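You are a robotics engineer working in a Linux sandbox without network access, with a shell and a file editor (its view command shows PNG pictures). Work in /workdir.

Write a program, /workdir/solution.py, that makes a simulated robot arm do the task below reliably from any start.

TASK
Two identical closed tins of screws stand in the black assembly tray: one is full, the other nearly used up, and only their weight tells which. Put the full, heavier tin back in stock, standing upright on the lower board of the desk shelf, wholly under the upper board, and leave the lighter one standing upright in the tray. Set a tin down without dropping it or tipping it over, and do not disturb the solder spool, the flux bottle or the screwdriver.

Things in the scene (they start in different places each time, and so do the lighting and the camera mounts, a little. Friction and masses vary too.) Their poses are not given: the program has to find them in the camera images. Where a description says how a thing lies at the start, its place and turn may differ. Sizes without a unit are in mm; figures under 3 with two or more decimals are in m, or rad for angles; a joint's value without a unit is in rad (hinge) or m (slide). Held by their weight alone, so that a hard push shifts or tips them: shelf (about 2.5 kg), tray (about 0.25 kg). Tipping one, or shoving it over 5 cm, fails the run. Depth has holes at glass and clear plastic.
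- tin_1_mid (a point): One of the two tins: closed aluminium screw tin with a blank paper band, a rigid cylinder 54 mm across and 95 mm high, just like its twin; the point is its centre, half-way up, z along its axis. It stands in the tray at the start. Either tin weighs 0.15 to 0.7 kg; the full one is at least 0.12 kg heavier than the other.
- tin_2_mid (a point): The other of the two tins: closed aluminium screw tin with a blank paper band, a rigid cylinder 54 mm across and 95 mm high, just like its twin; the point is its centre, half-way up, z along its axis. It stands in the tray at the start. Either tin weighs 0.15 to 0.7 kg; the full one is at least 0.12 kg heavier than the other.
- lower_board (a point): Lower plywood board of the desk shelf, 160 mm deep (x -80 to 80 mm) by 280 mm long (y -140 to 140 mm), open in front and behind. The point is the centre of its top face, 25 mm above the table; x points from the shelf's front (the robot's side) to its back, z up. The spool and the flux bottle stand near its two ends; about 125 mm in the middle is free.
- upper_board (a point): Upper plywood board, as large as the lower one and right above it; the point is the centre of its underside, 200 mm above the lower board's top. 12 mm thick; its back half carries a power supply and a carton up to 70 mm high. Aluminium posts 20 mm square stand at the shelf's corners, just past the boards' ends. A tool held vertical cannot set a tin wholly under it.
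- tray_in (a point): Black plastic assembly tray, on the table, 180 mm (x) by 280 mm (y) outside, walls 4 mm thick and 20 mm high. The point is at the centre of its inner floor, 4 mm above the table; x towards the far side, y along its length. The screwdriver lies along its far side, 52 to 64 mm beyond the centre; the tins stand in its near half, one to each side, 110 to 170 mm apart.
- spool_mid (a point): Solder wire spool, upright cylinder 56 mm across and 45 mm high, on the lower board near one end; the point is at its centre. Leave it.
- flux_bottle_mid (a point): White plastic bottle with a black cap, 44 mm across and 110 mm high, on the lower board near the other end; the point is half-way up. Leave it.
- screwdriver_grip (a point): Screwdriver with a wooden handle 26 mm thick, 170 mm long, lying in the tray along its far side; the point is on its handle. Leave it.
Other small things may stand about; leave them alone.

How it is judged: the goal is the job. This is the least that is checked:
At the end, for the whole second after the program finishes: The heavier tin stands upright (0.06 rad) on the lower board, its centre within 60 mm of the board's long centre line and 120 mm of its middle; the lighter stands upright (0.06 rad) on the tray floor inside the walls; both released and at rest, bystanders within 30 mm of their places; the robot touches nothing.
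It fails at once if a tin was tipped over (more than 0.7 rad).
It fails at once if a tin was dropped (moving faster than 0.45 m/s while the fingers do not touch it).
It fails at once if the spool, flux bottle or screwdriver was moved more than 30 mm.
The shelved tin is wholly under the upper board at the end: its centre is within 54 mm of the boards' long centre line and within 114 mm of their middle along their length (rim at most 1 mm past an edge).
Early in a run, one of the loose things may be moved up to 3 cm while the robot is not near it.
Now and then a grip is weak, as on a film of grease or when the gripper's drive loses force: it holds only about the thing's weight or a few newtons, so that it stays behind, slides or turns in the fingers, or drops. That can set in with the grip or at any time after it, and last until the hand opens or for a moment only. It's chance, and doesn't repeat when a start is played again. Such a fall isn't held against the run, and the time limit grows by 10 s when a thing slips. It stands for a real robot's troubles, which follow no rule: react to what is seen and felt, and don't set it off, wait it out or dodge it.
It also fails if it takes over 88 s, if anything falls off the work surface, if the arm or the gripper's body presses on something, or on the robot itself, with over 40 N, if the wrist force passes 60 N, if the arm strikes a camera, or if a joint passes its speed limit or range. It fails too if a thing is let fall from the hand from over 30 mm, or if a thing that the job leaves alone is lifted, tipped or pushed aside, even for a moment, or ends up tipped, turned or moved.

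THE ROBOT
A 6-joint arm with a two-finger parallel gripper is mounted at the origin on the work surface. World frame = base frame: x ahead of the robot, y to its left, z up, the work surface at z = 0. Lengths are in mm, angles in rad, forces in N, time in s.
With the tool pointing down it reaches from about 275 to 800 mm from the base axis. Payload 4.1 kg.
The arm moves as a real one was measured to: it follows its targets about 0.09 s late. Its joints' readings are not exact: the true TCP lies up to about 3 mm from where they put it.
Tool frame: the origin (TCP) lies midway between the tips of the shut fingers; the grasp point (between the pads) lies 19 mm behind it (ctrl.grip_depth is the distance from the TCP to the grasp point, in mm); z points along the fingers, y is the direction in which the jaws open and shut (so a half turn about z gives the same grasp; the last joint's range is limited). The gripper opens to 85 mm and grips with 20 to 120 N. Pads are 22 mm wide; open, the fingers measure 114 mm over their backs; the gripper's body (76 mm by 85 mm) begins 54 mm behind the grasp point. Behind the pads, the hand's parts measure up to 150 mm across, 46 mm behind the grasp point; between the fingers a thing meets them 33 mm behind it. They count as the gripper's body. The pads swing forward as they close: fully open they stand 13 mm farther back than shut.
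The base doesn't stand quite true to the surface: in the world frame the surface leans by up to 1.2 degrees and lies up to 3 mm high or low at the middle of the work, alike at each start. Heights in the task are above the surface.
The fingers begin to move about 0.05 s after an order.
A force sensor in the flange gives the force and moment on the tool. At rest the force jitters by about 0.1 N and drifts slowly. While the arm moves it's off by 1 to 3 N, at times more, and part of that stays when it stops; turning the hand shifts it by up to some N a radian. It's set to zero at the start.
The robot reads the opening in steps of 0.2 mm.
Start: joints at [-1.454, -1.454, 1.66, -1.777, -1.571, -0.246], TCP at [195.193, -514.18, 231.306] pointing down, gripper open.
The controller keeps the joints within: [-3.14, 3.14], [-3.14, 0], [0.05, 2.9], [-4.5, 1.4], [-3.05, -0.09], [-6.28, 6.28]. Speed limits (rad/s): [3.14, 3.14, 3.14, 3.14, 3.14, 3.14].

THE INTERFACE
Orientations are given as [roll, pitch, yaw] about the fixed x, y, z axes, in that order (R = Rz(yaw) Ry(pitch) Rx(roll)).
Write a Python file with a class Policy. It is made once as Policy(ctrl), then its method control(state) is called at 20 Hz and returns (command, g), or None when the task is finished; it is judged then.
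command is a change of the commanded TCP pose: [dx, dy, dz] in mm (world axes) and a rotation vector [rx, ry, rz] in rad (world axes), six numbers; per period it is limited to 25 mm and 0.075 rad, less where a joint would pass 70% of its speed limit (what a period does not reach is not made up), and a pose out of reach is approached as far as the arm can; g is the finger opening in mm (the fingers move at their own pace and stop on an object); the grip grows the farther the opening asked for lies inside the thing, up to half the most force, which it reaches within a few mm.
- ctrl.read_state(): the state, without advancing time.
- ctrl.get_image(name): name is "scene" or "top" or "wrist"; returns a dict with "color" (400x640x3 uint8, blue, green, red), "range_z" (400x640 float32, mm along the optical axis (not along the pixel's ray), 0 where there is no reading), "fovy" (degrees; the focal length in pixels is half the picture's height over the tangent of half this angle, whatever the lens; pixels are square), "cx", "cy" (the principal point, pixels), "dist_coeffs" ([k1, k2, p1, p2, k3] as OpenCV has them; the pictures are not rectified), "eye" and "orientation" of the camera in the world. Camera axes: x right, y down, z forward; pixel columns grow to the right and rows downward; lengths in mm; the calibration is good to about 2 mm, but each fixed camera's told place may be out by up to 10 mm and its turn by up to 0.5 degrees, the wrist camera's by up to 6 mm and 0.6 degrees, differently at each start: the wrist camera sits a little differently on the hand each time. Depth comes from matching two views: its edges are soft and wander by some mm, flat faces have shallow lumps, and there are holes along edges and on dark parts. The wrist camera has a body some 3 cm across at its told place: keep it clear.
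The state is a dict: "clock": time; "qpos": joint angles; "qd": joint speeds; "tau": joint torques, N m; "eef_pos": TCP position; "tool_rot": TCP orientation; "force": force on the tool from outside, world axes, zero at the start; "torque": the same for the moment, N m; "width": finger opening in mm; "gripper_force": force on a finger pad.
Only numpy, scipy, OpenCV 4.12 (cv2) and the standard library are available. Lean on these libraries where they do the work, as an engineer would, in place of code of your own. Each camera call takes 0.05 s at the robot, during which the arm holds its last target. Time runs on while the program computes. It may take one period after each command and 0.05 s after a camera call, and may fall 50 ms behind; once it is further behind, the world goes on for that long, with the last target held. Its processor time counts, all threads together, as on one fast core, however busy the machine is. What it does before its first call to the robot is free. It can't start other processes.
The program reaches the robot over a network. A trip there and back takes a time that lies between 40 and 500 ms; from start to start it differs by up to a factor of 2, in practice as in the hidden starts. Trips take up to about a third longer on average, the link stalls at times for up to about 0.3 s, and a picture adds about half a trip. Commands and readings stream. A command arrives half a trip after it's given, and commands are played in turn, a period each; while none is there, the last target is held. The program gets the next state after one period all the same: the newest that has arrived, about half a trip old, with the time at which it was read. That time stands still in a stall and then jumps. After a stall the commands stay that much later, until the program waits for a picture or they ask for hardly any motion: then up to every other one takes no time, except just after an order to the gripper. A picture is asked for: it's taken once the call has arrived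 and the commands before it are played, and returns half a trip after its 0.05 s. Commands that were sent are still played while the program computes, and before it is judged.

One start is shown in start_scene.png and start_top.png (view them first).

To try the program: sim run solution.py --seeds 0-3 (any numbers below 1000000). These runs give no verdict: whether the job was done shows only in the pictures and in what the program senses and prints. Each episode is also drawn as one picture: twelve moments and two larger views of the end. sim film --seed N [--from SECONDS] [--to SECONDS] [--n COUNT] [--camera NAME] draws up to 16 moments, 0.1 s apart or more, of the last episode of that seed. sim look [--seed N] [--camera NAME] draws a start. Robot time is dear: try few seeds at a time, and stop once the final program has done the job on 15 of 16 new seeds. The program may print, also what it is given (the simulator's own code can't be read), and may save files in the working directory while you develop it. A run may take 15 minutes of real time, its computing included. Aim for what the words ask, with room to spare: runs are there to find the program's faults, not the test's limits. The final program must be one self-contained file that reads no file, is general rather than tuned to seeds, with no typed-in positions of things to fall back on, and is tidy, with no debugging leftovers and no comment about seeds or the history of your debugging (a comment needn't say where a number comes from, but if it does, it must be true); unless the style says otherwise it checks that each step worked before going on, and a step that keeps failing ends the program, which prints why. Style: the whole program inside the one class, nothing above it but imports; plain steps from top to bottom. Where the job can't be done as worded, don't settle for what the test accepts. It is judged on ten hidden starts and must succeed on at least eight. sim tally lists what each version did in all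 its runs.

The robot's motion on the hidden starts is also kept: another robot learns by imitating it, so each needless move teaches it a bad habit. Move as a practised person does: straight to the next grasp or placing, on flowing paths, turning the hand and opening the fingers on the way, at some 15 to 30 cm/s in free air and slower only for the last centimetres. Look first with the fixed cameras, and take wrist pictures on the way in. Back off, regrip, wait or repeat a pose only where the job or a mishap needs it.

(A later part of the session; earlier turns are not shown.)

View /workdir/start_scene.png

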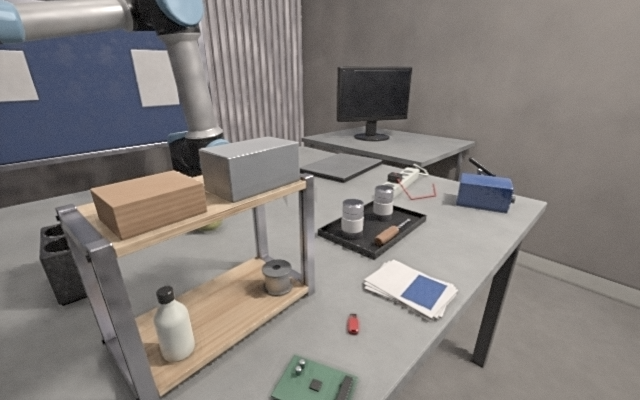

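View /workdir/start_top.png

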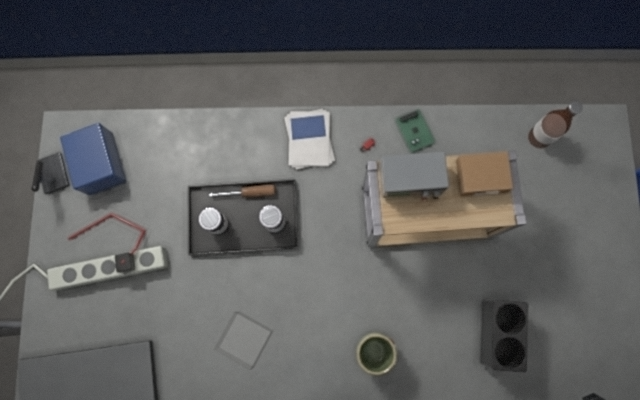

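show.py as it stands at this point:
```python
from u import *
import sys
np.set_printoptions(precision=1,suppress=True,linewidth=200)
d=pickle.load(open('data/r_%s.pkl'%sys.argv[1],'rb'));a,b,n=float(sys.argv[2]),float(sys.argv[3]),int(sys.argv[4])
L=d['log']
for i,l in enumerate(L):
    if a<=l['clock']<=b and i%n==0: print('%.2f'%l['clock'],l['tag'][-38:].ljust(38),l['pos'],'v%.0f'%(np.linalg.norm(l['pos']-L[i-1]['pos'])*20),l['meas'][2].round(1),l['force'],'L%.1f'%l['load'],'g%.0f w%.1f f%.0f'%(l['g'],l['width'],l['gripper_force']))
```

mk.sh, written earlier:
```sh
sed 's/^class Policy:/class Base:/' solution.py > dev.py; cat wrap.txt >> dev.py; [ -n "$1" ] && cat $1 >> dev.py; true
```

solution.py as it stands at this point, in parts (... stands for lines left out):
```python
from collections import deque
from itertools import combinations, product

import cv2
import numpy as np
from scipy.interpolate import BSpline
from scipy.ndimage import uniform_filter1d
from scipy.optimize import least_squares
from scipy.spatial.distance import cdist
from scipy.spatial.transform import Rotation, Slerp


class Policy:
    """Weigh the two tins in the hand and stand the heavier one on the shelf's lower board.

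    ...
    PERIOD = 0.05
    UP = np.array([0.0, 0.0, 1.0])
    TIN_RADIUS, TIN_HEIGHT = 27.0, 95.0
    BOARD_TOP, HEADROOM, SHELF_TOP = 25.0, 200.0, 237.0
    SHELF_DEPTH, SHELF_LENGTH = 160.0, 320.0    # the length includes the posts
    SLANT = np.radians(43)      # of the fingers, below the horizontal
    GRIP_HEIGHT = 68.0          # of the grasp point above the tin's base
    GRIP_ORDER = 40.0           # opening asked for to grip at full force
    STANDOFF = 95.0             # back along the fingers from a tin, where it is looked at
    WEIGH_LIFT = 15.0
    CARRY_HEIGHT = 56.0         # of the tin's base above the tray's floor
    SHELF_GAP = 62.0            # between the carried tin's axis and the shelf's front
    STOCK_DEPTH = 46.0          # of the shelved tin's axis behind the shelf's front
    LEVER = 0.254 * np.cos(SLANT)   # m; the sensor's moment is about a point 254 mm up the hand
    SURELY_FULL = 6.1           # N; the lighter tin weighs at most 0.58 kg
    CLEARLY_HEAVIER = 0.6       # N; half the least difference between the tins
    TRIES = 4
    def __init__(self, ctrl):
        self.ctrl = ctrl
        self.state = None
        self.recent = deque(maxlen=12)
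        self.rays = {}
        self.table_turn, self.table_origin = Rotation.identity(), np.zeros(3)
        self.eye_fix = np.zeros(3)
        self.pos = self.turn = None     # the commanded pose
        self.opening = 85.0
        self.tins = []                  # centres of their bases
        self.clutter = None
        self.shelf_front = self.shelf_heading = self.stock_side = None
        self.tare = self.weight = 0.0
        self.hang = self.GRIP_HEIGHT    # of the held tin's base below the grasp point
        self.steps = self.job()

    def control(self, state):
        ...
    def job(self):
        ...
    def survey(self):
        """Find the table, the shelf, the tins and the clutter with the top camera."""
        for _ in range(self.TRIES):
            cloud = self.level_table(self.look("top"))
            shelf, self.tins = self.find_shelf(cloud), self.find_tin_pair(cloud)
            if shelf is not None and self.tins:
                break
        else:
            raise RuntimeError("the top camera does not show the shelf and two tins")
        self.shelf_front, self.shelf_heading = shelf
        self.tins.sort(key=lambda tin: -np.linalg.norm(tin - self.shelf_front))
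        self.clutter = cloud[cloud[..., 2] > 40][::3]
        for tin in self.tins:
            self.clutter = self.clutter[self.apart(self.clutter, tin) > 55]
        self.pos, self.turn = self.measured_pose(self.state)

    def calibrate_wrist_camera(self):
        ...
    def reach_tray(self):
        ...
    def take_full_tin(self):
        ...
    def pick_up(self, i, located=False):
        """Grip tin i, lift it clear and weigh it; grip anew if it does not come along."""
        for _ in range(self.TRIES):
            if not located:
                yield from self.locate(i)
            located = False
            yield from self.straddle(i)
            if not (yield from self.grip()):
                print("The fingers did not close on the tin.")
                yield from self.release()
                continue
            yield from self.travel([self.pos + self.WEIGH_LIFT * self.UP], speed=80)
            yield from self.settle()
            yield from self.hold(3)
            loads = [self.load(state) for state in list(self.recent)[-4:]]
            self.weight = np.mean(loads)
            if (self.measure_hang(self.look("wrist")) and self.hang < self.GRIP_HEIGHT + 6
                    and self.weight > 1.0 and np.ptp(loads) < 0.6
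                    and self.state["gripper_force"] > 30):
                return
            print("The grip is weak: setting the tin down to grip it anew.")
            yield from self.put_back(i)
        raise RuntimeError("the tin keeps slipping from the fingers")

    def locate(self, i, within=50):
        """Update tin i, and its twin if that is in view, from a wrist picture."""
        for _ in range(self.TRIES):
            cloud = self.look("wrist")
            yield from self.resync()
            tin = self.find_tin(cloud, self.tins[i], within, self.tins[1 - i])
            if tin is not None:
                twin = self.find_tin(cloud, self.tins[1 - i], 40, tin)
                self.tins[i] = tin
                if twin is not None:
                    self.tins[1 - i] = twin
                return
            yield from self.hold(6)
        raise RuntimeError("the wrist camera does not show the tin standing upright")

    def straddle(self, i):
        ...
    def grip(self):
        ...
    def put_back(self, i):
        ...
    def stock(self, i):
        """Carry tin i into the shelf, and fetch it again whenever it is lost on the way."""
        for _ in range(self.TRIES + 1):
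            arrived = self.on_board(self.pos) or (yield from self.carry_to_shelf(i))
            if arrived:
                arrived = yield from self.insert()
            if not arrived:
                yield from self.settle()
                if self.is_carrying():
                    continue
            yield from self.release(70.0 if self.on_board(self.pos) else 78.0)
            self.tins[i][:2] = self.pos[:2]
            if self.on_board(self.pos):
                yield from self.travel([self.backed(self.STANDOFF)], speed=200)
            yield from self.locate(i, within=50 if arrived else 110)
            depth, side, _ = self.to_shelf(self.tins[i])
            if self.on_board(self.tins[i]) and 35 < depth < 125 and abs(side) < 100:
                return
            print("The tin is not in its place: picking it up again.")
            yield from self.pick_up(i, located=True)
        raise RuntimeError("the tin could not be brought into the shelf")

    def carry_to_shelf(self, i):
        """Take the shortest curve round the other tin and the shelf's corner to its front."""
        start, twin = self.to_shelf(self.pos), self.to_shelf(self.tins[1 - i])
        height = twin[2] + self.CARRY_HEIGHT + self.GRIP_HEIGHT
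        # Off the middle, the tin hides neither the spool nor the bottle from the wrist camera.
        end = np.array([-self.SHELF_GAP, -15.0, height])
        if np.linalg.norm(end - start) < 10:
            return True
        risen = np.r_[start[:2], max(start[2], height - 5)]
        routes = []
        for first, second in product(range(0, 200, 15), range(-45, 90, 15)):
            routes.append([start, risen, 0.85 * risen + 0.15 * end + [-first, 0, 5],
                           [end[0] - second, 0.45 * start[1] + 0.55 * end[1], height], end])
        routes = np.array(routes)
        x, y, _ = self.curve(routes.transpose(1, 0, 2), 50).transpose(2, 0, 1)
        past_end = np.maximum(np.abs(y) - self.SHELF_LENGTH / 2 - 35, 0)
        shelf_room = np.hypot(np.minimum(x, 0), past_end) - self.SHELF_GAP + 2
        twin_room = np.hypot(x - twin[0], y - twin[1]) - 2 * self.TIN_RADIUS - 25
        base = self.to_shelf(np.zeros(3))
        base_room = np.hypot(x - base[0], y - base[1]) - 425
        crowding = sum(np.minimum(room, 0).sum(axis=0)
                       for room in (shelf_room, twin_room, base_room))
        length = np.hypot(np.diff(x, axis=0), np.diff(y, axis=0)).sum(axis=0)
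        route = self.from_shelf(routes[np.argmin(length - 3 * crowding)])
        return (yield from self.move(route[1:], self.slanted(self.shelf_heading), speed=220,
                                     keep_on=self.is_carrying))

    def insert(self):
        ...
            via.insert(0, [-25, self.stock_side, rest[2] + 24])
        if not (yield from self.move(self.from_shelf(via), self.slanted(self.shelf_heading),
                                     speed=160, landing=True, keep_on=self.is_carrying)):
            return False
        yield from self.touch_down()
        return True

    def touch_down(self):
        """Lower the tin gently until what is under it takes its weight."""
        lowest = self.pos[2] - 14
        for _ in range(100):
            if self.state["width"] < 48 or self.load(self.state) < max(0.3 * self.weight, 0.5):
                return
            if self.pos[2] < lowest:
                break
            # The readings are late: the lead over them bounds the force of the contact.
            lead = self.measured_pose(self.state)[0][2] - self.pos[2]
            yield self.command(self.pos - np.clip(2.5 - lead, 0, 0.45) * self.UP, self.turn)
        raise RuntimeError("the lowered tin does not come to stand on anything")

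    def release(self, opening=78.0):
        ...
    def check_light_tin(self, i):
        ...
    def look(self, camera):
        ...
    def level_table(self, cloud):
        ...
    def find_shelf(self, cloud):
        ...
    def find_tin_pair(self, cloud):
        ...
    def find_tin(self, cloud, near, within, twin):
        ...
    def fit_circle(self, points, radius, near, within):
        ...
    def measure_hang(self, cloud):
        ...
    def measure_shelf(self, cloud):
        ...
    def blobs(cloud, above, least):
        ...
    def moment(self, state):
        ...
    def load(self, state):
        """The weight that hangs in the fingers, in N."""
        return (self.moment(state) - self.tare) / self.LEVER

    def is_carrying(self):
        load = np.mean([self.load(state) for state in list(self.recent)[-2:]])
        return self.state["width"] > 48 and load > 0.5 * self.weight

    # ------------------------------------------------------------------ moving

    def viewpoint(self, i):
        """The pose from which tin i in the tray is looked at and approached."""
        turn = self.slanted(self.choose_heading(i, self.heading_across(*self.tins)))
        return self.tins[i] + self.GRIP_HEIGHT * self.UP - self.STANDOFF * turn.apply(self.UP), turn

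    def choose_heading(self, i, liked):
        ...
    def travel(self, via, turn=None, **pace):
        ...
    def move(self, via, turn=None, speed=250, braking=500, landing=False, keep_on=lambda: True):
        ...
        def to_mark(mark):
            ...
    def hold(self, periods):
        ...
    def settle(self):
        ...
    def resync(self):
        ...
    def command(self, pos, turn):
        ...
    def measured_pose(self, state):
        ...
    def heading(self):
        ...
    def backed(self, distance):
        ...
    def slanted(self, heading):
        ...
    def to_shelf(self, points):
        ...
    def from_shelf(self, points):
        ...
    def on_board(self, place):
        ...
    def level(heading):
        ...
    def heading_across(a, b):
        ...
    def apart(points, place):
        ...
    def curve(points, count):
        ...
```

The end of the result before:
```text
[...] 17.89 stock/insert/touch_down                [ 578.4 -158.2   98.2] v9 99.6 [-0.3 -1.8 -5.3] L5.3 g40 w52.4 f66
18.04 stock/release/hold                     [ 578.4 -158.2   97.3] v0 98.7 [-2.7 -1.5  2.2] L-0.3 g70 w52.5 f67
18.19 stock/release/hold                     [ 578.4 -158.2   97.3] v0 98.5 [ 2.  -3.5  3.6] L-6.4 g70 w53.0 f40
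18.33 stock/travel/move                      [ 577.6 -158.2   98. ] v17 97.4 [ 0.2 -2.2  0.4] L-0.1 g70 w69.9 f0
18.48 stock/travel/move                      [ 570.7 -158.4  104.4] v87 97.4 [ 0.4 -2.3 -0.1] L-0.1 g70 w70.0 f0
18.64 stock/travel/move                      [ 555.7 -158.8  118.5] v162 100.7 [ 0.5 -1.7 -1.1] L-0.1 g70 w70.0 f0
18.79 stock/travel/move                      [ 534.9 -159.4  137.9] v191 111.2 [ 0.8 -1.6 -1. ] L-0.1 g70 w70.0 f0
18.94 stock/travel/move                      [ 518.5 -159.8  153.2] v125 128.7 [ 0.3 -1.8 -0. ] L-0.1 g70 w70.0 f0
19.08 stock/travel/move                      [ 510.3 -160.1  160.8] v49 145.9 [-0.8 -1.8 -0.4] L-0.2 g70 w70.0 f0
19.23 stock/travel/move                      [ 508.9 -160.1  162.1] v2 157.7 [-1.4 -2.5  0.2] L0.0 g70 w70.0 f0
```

```bash
cd /workdir; python3 - <<'E'
s=open('solution.py').read()
def R(a,b):
    global s
    assert s.count(a)==1,(s.count(a),a); s=s.replace(a,b)
R("TRIES = 4","TRIES = 5")
R("range(self.TRIES + 1)","range(self.TRIES)")
R("        self.clutter = None\n","        self.clutter = None             # points on whatever else stands on the table\n        self.ledges = np.empty((0, 3))  # points on low things, such as the tray's walls\n")
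R('''self.hang < self.GRIP_HEIGHT + 6
                    and self.weight > 1.0 and np.ptp(loads) < 0.6
                    and self.state["gripper_force"] > 30):''','''self.hang < self.GRIP_HEIGHT + 6
                    and self.weight > 1.0 and np.ptp(loads) < 0.6 and self.is_firm()):''')
R("def locate(self, i, within=50)","def locate(self, i, within=56)")
R("within=50 if arrived else 110","within=56 if arrived else 120")
R('''                    self.tins[1 - i] = twin
''','''                    self.tins[1 - i] = twin
                low = cloud[np.abs(cloud[..., 2] - tin[2] - 20) < 10][::4]
                low = low[(self.apart(low, tin) > 33) & (self.apart(low, tin) < 300)]
                self.ledges = np.vstack([self.ledges, low])
''')
R('''                yield from self.settle()
                if self.is_carrying():
                    continue
            yield from self.release(70''','''                yield from self.settle()
                if self.measure_hang(self.look("wrist")) and self.is_carrying():
                    if self.on_board(self.pos) or (self.is_firm()
                                                   and self.hang < self.GRIP_HEIGHT + 12):
                        continue
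                    yield from self.set_aside(i)
            yield from self.release(70''')
R("twin[2] + self.CARRY_HEIGHT + self.GRIP_HEIGHT","twin[2] + self.CARRY_HEIGHT + self.hang")
R('''speed=220,
                                     keep_on=self.is_carrying))
''','''speed=220,
                                     keep_on=self.is_firm))
''')
R('''    def touch_down(self):''','''    def set_aside(self, i):
        """Stand tin i, which is working loose, on the nearest clear spot of tray or table."""
        steps = np.arange(-90, 91, 10)
        spots = self.pos + [(dx, dy, 0) for dx, dy in product(steps, steps)]
        spots[:, 2] = self.tins[1 - i][2]
        things = np.vstack([self.ledges, self.clutter, self.tins[1 - i]])
        room, _ = KDTree(things[:, :2]).query(spots[:, :2])
        depth, side, _ = self.to_shelf(spots).T
        clear = ((room > self.TIN_RADIUS + 7) & (self.apart(spots, np.zeros(3)) > 425)
                 & ((depth < -45) | (np.abs(side) > self.SHELF_LENGTH / 2 + 80)))
        if not clear.any():
            raise RuntimeError("the tin is slipping and there is nowhere to stand it")
        self.tins[i] = min(spots[clear], key=lambda spot: self.apart(spot, self.pos))
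        rest = self.tins[i] + (self.hang + 2) * self.UP
        turn = self.slanted(self.choose_heading(i, self.heading()))
        if (yield from self.move([np.r_[rest[:2], self.pos[2]], rest + 25 * self.UP, rest], turn,
                                 speed=150, landing=True, keep_on=self.is_carrying)):
            yield from self.touch_down()

    def touch_down(self):''')
R('''    # ------------------------------------------------------------------ moving''','''    def is_firm(self):
        return self.is_carrying() and self.state["gripper_force"] > 30

    # ------------------------------------------------------------------ moving''')
R("from scipy.spatial.distance","from scipy.spatial import KDTree\nfrom scipy.spatial.distance")
open('solution.py','w').write(s)
E
cat > f1.txt <<'E'
def FAULT(s,r):
    # let the tin fall at a chosen moment of the carry
    eye=int(s.ims[0][1]['eye'][0]*100)
    tag,when,mode={42554:('carry_to_shelf',28,'drop'),39805:('carry_to_shelf',34,'feel'),41297:('insert',13,'drop'),43548:('carry_to_shelf',22,'drop')}[eye]
    if tag in s.stack() and s.fault is None:
        s.tk+=1
        if s.tk==when: s.fault=0;print('FAULT',mode,s.state['clock'],s.pos.round())
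    if s.fault is not None and s.fault>=0:
        s.fault+=1
        if s.opening>60: s.fault=-1;s.__dict__.pop('is_firm',None);return r
        if mode=='drop' and s.fault<5: return r[0],56.
        if mode=='feel': s.is_firm=lambda:False
    return r
E
sh mk.sh f1.txt; sim run dev.py --seeds 1-3
```

```text
seed 1: ran (28.45 s)
  peaks (forces smoothed over 0.04 s; joint_speed as a share of its limit): {'wrist_N': 13.63, 'joint_speed': 0.54}
  printed:
      t=7.3 hang True 67.1 w 5.44 gf 65
    Tin 1 weighs 0.55 kg.
      t=13.5 hang True 67.5 w 1.88 gf 66
    Tin 2 weighs 0.19 kg.
      t=19.6 hang True 67.9 w 5.51 gf 66
    Tin 1 weighs 0.56 kg.
    FAULT feel 21.2833 [434.  42. 130.]
      t=23.0 hang True 68.2 w 5.51 gf 66
    Done: the full tin is on the shelf and the light one in the tray.
    log 39805 tins [[566.2, -185.3, 27.3], [569.4, 140.4, 5.6]] shelf [[46.4, -18.8, 27.3], [93.4, 303.5, 5.6]] [ 518. -173.   29.] 0.13 side -17.396689376887444 q3 2.79 fix [ 2.3  4.  -0. ]
seed 2: ran (29.83 s, 0.12 s of it while the program computed)
  peaks (forces smoothed over 0.04 s; joint_speed as a share of its limit): {'wrist_N': 15.11, 'joint_speed': 0.63}
  printed:
      t=6.1 hang True 83.5 w 0.51 gf 15
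    The grip is weak: setting the tin down to grip it anew.
      t=8.4 hang True 66.8 w 4.99 gf 66
    Tin 1 weighs 0.51 kg.
      t=14.2 hang True 66.7 w 3.03 gf 65
    Tin 2 weighs 0.31 kg.
      t=20.3 hang True 66.8 w 4.92 gf 66
    Tin 1 weighs 0.50 kg.
      t=23.2 hang True 66.6 w 4.92 gf 65
    FAULT drop 23.8083 [623. 201. 104.]
      t=24.5 hang True 78.8 w 4.92 gf 61
    Stopped: the wrist camera does not show the tin standing upright
    log 41297 tins [[640.0, 199.0, -0.4], [664.1, -109.0, -0.4]] shelf [[27.1, -2.6, -0.4], [86.7, -305.7, -0.4]] [613. 205.  20.] -0.12 side -2.5778995170386025 q3 2.47 fix [ 5.1 -0.7 -0. ]
seed 3: ran (19.32 s, 0.06 s of it while the program computed)
  peaks (forces smoothed over 0.04 s; joint_speed as a share of its limit): {'wrist_N': 8.43, 'joint_speed': 0.52}
  printed:
      t=7.0 hang True 67.1 w 1.94 gf 66
    Tin 1 weighs 0.20 kg.
      t=12.9 hang True 68.2 w 5.34 gf 66
    Tin 2 weighs 0.54 kg.
    FAULT drop 14.3083 [460.  -9. 135.]
      t=15.2 hang False 68.2 w 5.34 gf 0
    Stopped: the wrist camera does not show the tin standing upright
    log 42554 tins [[610.6, 288.8, 10.6], [457.7, -42.3, 10.7]] shelf [[80.5, 454.9, 10.6], [-77.9, 126.5, 10.7]] [ 538. -167.   25.] 0.02 side None q3 2.71 fix [-0.4 -0.  -0. ]
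seed 1 drawn, picture: /workdir/pics/film_15_1.png
seed 2 drawn, picture: /workdir/pics/film_15_2.png
seed 3 drawn, picture: /workdir/pics/film_15_3.png
3 run
```

```bash
cd /workdir; sim film --seed 3 --from 14.3 --to 15.8 --n 16 --camera wrist;  sim film --seed 2 --from 23.8 --to 25.6 --n 16 --camera wrist; python3 show.py 42554 14.2 15.8 1; python3 show.py 41297 23.6 26 1;python3 show.py 39805 21.1 23 2
```

View /workdir/pics/film_15_3.png

View /workdir/pics/film_15_2.png

```text
picture: /workdir/pics/part_0_3.png
picture: /workdir/pics/part_1_2.png
14.21 stock/carry_to_shelf/move              [463.6  12.3 135.1] v220 134.5 [-1.1 -2.  -5.4] L5.5 g40 w52.4 f66
14.26 stock/carry_to_shelf/move              [461.3   1.5 135. ] v220 134.5 [-1.2 -1.7 -6.7] L5.6 g40 w52.4 f66
14.31 stock/carry_to_shelf/move              [459.7  -9.4 135. ] v220 134.5 [-0.4 -1.4 -6.2] L5.5 g40 w52.4 f66
14.36 stock/carry_to_shelf/move              [458.6 -20.3 135. ] v220 134.4 [-0.8 -2.1 -5.7] L5.6 g40 w52.4 f66
14.41 stock/carry_to_shelf/move              [458.  -31.3 134.9] v220 134.4 [-0.6 -2.  -5.8] L5.6 g40 w52.4 f66
14.46 stock/carry_to_shelf/move              [457.8 -37.9 134.9] v132 134.3 [-1.6 -0.8 -5.1] L5.6 g40 w53.9 f7
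14.50 stock/carry_to_shelf/move              [457.8 -41.2 134.9] v66 134.7 [-0.9 -1.4 -0.2] L-0.2 g40 w55.9 f0
14.56 stock/carry_to_shelf/move              [457.7 -42.3 134.9] v22 134.8 [-0.9 -2.6 -0.9] L0.0 g40 w55.9 f0
14.60 stock/settle/hold                      [457.7 -42.3 134.9] v0 134.9 [-0.8 -3.4 -0.5] L-0.1 g40 w55.9 f0
14.66 stock/settle/hold                      [457.7 -42.3 134.9] v0 134.9 [-0.6 -3.2 -0.6] L-0.0 g40 w54.6 f0
14.71 stock/settle/hold                      [457.7 -42.3 134.9] v0 134.9 [-1.  -2.6 -0.5] L-0.0 g40 w47.8 f0
14.76 stock/settle/hold                      [457.7 -42.3 134.9] v0 134.9 [-1.  -2.3 -0.5] L0.0 g40 w41.0 f0
14.81 stock/settle/hold                      [457.7 -42.3 134.9] v0 134.9 [-0.9 -2.5 -0.5] L-0.0 g40 w40.0 f0
14.85 stock/release/hold                     [457.7 -42.3 134.9] v0 134.9 [-1.  -2.1 -0.4] L-0.1 g78 w40.0 f0
15.24 stock/release/hold                     [457.7 -42.3 134.9] v0 134.9 [-1.1 -2.1 -0.4] L0.1 g78 w40.0 f0
15.28 stock/release/hold                     [457.7 -42.3 134.9] v0 134.9 [-1.  -2.1 -0.6] L0.1 g78 w40.0 f0
15.34 stock/release/hold                     [457.7 -42.3 134.9] v0 134.9 [-1.  -2.2 -0.2] L0.0 g78 w43.5 f0
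15.39 stock/release/hold                     [457.7 -42.3 134.9] v0 134.9 [-1.  -2.1 -0.4] L0.0 g78 w50.8 f0
15.44 stock/release/hold                     [457.7 -42.3 134.9] v0 134.9 [-1.1 -2.4 -0.8] L-0.1 g78 w58.1 f0
15.49 stock/locate/hold                      [457.7 -42.3 134.9] v0 134.9 [-1.1 -2.3 -0.9] L0.1 g78 w65.3 f0
15.78 stock/locate/hold                      [457.7 -42.3 134.9] v0 134.9 [-0.9 -2.  -0.6] L0.0 g78 w78.0 f0
23.61 stock/insert/move                      [595.4 202.1 110.4] v159 118.3 [-2.8 -0.3 -5.6] L5.4 g40 w52.7 f65
23.66 stock/insert/move                      [603.  202.2 108.4] v157 116.6 [-3.2 -0.8 -6. ] L5.3 g40 w52.7 f65
23.71 stock/insert/move                      [610.2 202.  106.7] v148 114.6 [-3.3 -0.4 -5.6] L5.3 g40 w52.7 f65
23.76 stock/insert/move                      [616.8 201.6 105.3] v134 112.5 [-3.5 -0.  -5.3] L5.2 g40 w52.7 f65
23.81 stock/insert/move                      [622.6 201.  104.2] v119 110.3 [-3.1 -1.  -5.1] L5.2 g40 w52.7 f65
23.85 stock/insert/move                      [627.6 200.4 103.2] v105 108.6 [-1.6 -0.9 -5.3] L5.0 g40 w52.7 f65
23.90 stock/insert/move                      [632.1 199.9 102.2] v92 106.8 [-2.9  0.1 -5.4] L4.9 g40 w52.7 f65
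23.96 stock/insert/move                      [636.1 199.4 101.2] v81 105.1 [-2.1 -0.9 -5.9] L4.4 g40 w53.2 f36
24.01 stock/insert/move                      [638.4 199.2 100.6] v49 104.3 [-2.2 -0.5 -1.5] L-0.2 g40 w55.9 f0
24.05 stock/insert/move                      [639.6 199.  100.2] v24 103.7 [-2.8  0.4 -0.4] L-0.0 g40 w55.9 f0
24.10 stock/insert/move                      [640.  199.  100.1] v8 102.7 [-2.2 -0.8 -0.9] L-0.1 g40 w55.9 f0
24.16 stock/settle/hold                      [640.  199.  100.1] v0 101.6 [-1.7  3.1  0.3] L-1.4 g40 w55.4 f1
24.19 stock/settle/hold                      [640.  199.  100.1] v0 101.7 [-4.7 -1.4 14.1] L-9.2 g40 w52.5 f60
24.24 stock/settle/hold                      [640.  199.  100.1] v0 102.1 [-6.1  0.7 10.1] L-5.5 g40 w52.5 f60
24.30 stock/settle/hold                      [640.  199.  100.1] v0 101.8 [-7.4 -0.3 13.3] L-8.2 g40 w52.5 f61
24.35 stock/release/hold                     [640.  199.  100.1] v0 101.9 [-8.1 -0.9 13.8] L-7.9 g70 w52.5 f61
24.59 stock/release/hold                     [640.  199.  100.1] v0 101.9 [-7.9 -1.2 13.2] L-7.4 g70 w52.5 f61
24.64 stock/release/hold                     [640.  199.  100.1] v0 101.9 [-8.1 -1.1 13.3] L-7.4 g70 w52.5 f61
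24.68 stock/release/hold                     [640.  199.  100.1] v0 101.8 [-4.1 -0.5  3.1] L-1.6 g70 w53.9 f3
24.73 stock/release/hold                     [640.  199.  100.1] v0 100.8 [-2.9 -0.8 -1.3] L0.4 g70 w59.5 f0
24.78 stock/travel/move                      [639.8 199.  100.3] v4 100.3 [-2.8 -0.6 -0.7] L0.1 g70 w67.8 f0
24.84 stock/travel/move                      [639.2 199.1 100.8] v17 100.2 [-3.  -0.6 -0.7] L0.0 g70 w70.0 f0
24.88 stock/travel/move                      [637.8 199.2 102.1] v38 100.2 [-2.7 -0.8 -0.4] L-0.1 g70 w70.0 f0
24.94 stock/travel/move                      [635.6 199.5 104.2] v62 100.2 [-2.6 -0.7 -0.8] L-0.2 g70 w70.0 f0
24.99 stock/travel/move                      [632.4 199.9 107.2] v87 100.4 [-2.6 -0.3 -0.8] L-0.0 g70 w70.0 f0
25.03 stock/travel/move                      [628.3 200.3 111.1] v112 100.8 [-2.4 -0.6 -1.4] L0.0 g70 w70.0 f0
25.06 stock/travel/move                      [623.3 200.9 115.8] v137 101.2 [-2.3 -0.6 -1.8] L-0.0 g70 w70.0 f0
25.06 stock/travel/move                      [617.4 201.6 121.3] v162 101.2 [-2.3 -0.6 -1.8] L-0.0 g70 w70.0 f0
25.19 stock/travel/move                      [610.7 202.4 127.5] v183 106.3 [-2.6 -0.3 -1.2] L-0.1 g70 w70.0 f0
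25.24 stock/travel/move                      [603.7 203.2 134.2] v195 107.2 [-2.2 -0.4 -1.2] L-0.1 g70 w70.0 f0
25.28 stock/travel/move                      [596.7 204.  140.7] v191 107.7 [-1.3 -0.7 -2.9] L0.1 g70 w70.0 f0
25.34 stock/travel/move                      [590.4 204.7 146.6] v174 110.5 [-1.6 -1.6 -2.7] L0.0 g70 w70.0 f0
25.39 stock/travel/move                      [585.  205.4 151.7] v150 114.8 [-1.9 -0.5 -1.6] L0.0 g70 w70.0 f0
25.44 stock/travel/move                      [580.4 205.9 156. ] v125 120.0 [-2.3 -0.7 -1.7] L-0.0 g70 w70.0 f0
25.48 stock/travel/move                      [576.8 206.3 159.4] v100 124.0 [-3.1 -0.7 -0.7] L0.0 g70 w70.0 f0
25.54 stock/travel/move                      [574.1 206.6 162. ] v75 132.6 [-2.8 -0.9 -0.7] L0.0 g70 w70.0 f0
25.59 stock/travel/move                      [572.3 206.8 163.6] v49 139.1 [-2.8 -0.5 -0.7] L-0.0 g70 w70.0 f0
25.64 stock/travel/move                      [571.4 206.9 164.5] v26 145.1 [-2.5 -0.  -0.1] L-0.0 g70 w70.0 f0
25.69 stock/travel/move                      [571.  207.  164.8] v9 150.4 [-2.5 -0.8 -0.1] L-0.0 g70 w70.0 f0
25.74 stock/travel/move                      [570.9 207.  164.9] v2 154.9 [-2.2 -0.2  0.4] L0.1 g70 w70.0 f0
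25.79 stock/locate/hold                      [570.9 207.  164.9] v0 158.5 [-2.7 -0.6 -0.8] L-0.0 g70 w70.0 f0
21.19 stock/carry_to_shelf/move              [438.6  63.3 129.7] v220 129.1 [-6.3  2.9 -9.6] L5.6 g40 w52.5 f66
21.28 stock/carry_to_shelf/move              [433.5  41.9 129.7] v220 129.1 [-6.2  2.9 -9.6] L5.8 g40 w52.5 f66
21.39 stock/carry_to_shelf/move              [430.3  20.1 129.6] v220 129.0 [-7.3  2.7 -8.9] L5.8 g40 w52.5 f66
21.50 stock/carry_to_shelf/move              [428.6  -1.8 129.6] v220 128.9 [-7.1  2.7 -9.4] L5.7 g40 w52.5 f66
21.60 stock/carry_to_shelf/move              [428.2 -23.8 129.6] v220 128.9 [-7.7  1.7 -9. ] L5.8 g40 w52.5 f66
21.69 stock/carry_to_shelf/move              [428.9 -45.8 129.5] v220 128.8 [-6.8  2.8 -8.5] L5.7 g40 w52.5 f66
21.80 stock/carry_to_shelf/move              [430.7 -67.7 129.5] v220 128.9 [-6.5  2.8 -8.4] L5.8 g40 w52.5 f66
21.89 stock/carry_to_shelf/move              [433.2 -89.6 129.5] v220 128.9 [-7.8  1.3 -8.8] L5.8 g40 w52.5 f66
21.98 stock/carry_to_shelf/move              [ 436.5 -111.3  129.5] v220 128.9 [-6.8  1.7 -9.3] L5.6 g40 w52.5 f66
22.08 stock/carry_to_shelf/move              [ 440.5 -133.   129.5] v220 128.9 [-6.3  2.1 -9. ] L5.7 g40 w52.5 f66
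22.20 stock/carry_to_shelf/move              [ 444.9 -153.8  129.5] v209 129.0 [-6.3  1.4 -8.9] L5.6 g40 w52.5 f66
22.29 stock/carry_to_shelf/move              [ 449.  -171.3  129.5] v168 129.0 [-6.3  2.4 -8.8] L5.7 g40 w52.5 f66
22.39 stock/carry_to_shelf/move              [ 452.1 -183.8  129.5] v115 129.0 [-6.2  2.2 -8.8] L5.6 g40 w52.5 f66
22.50 stock/carry_to_shelf/move              [ 453.8 -190.6  129.5] v59 129.0 [-7.1  1.  -8.3] L5.5 g40 w52.5 f66
22.60 stock/carry_to_shelf/move              [ 454.8 -194.3  129.5] v33 129.0 [-6.4  2.  -8.6] L5.5 g40 w52.5 f66
22.67 stock/carry_to_shelf/move              [ 455.1 -195.3  129.5] v3 129.0 [-5.9  0.4 -8.8] L5.4 g40 w52.5 f66
```

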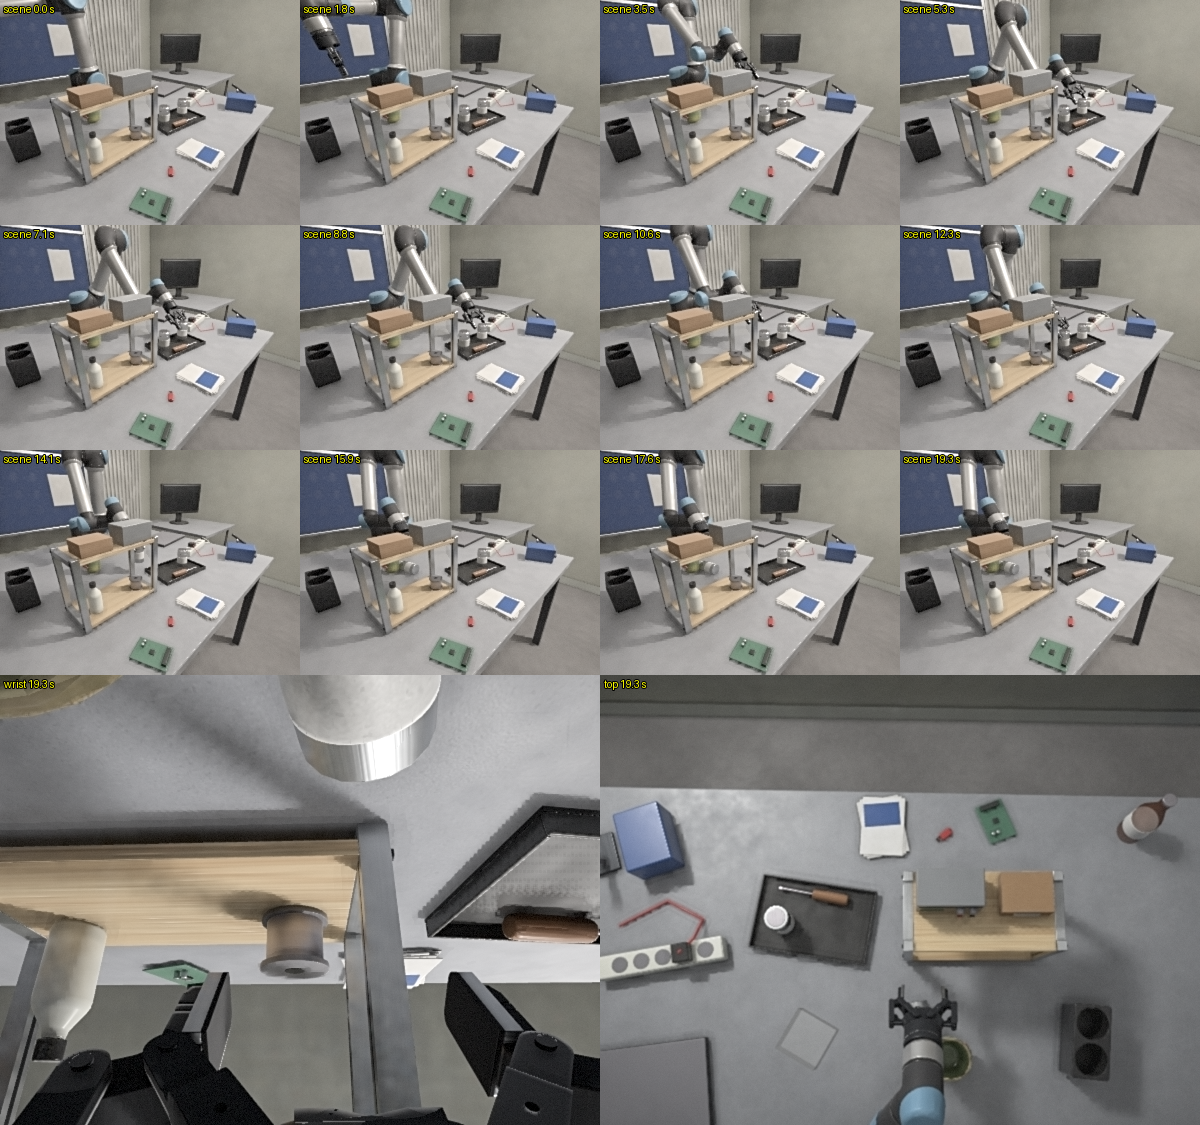

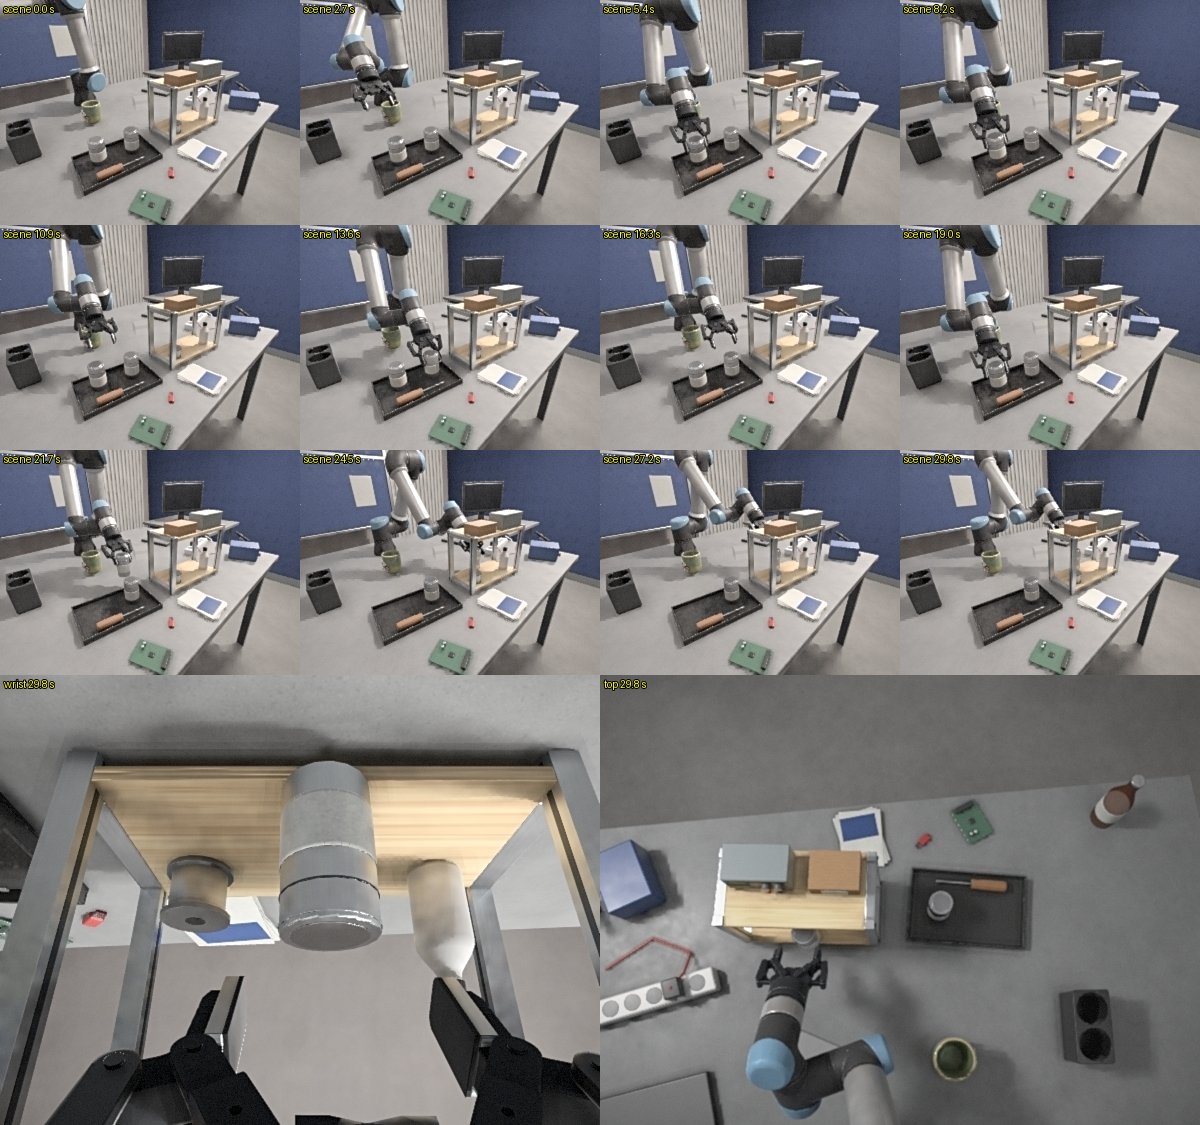

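View /workdir/pics/part_0_3.png

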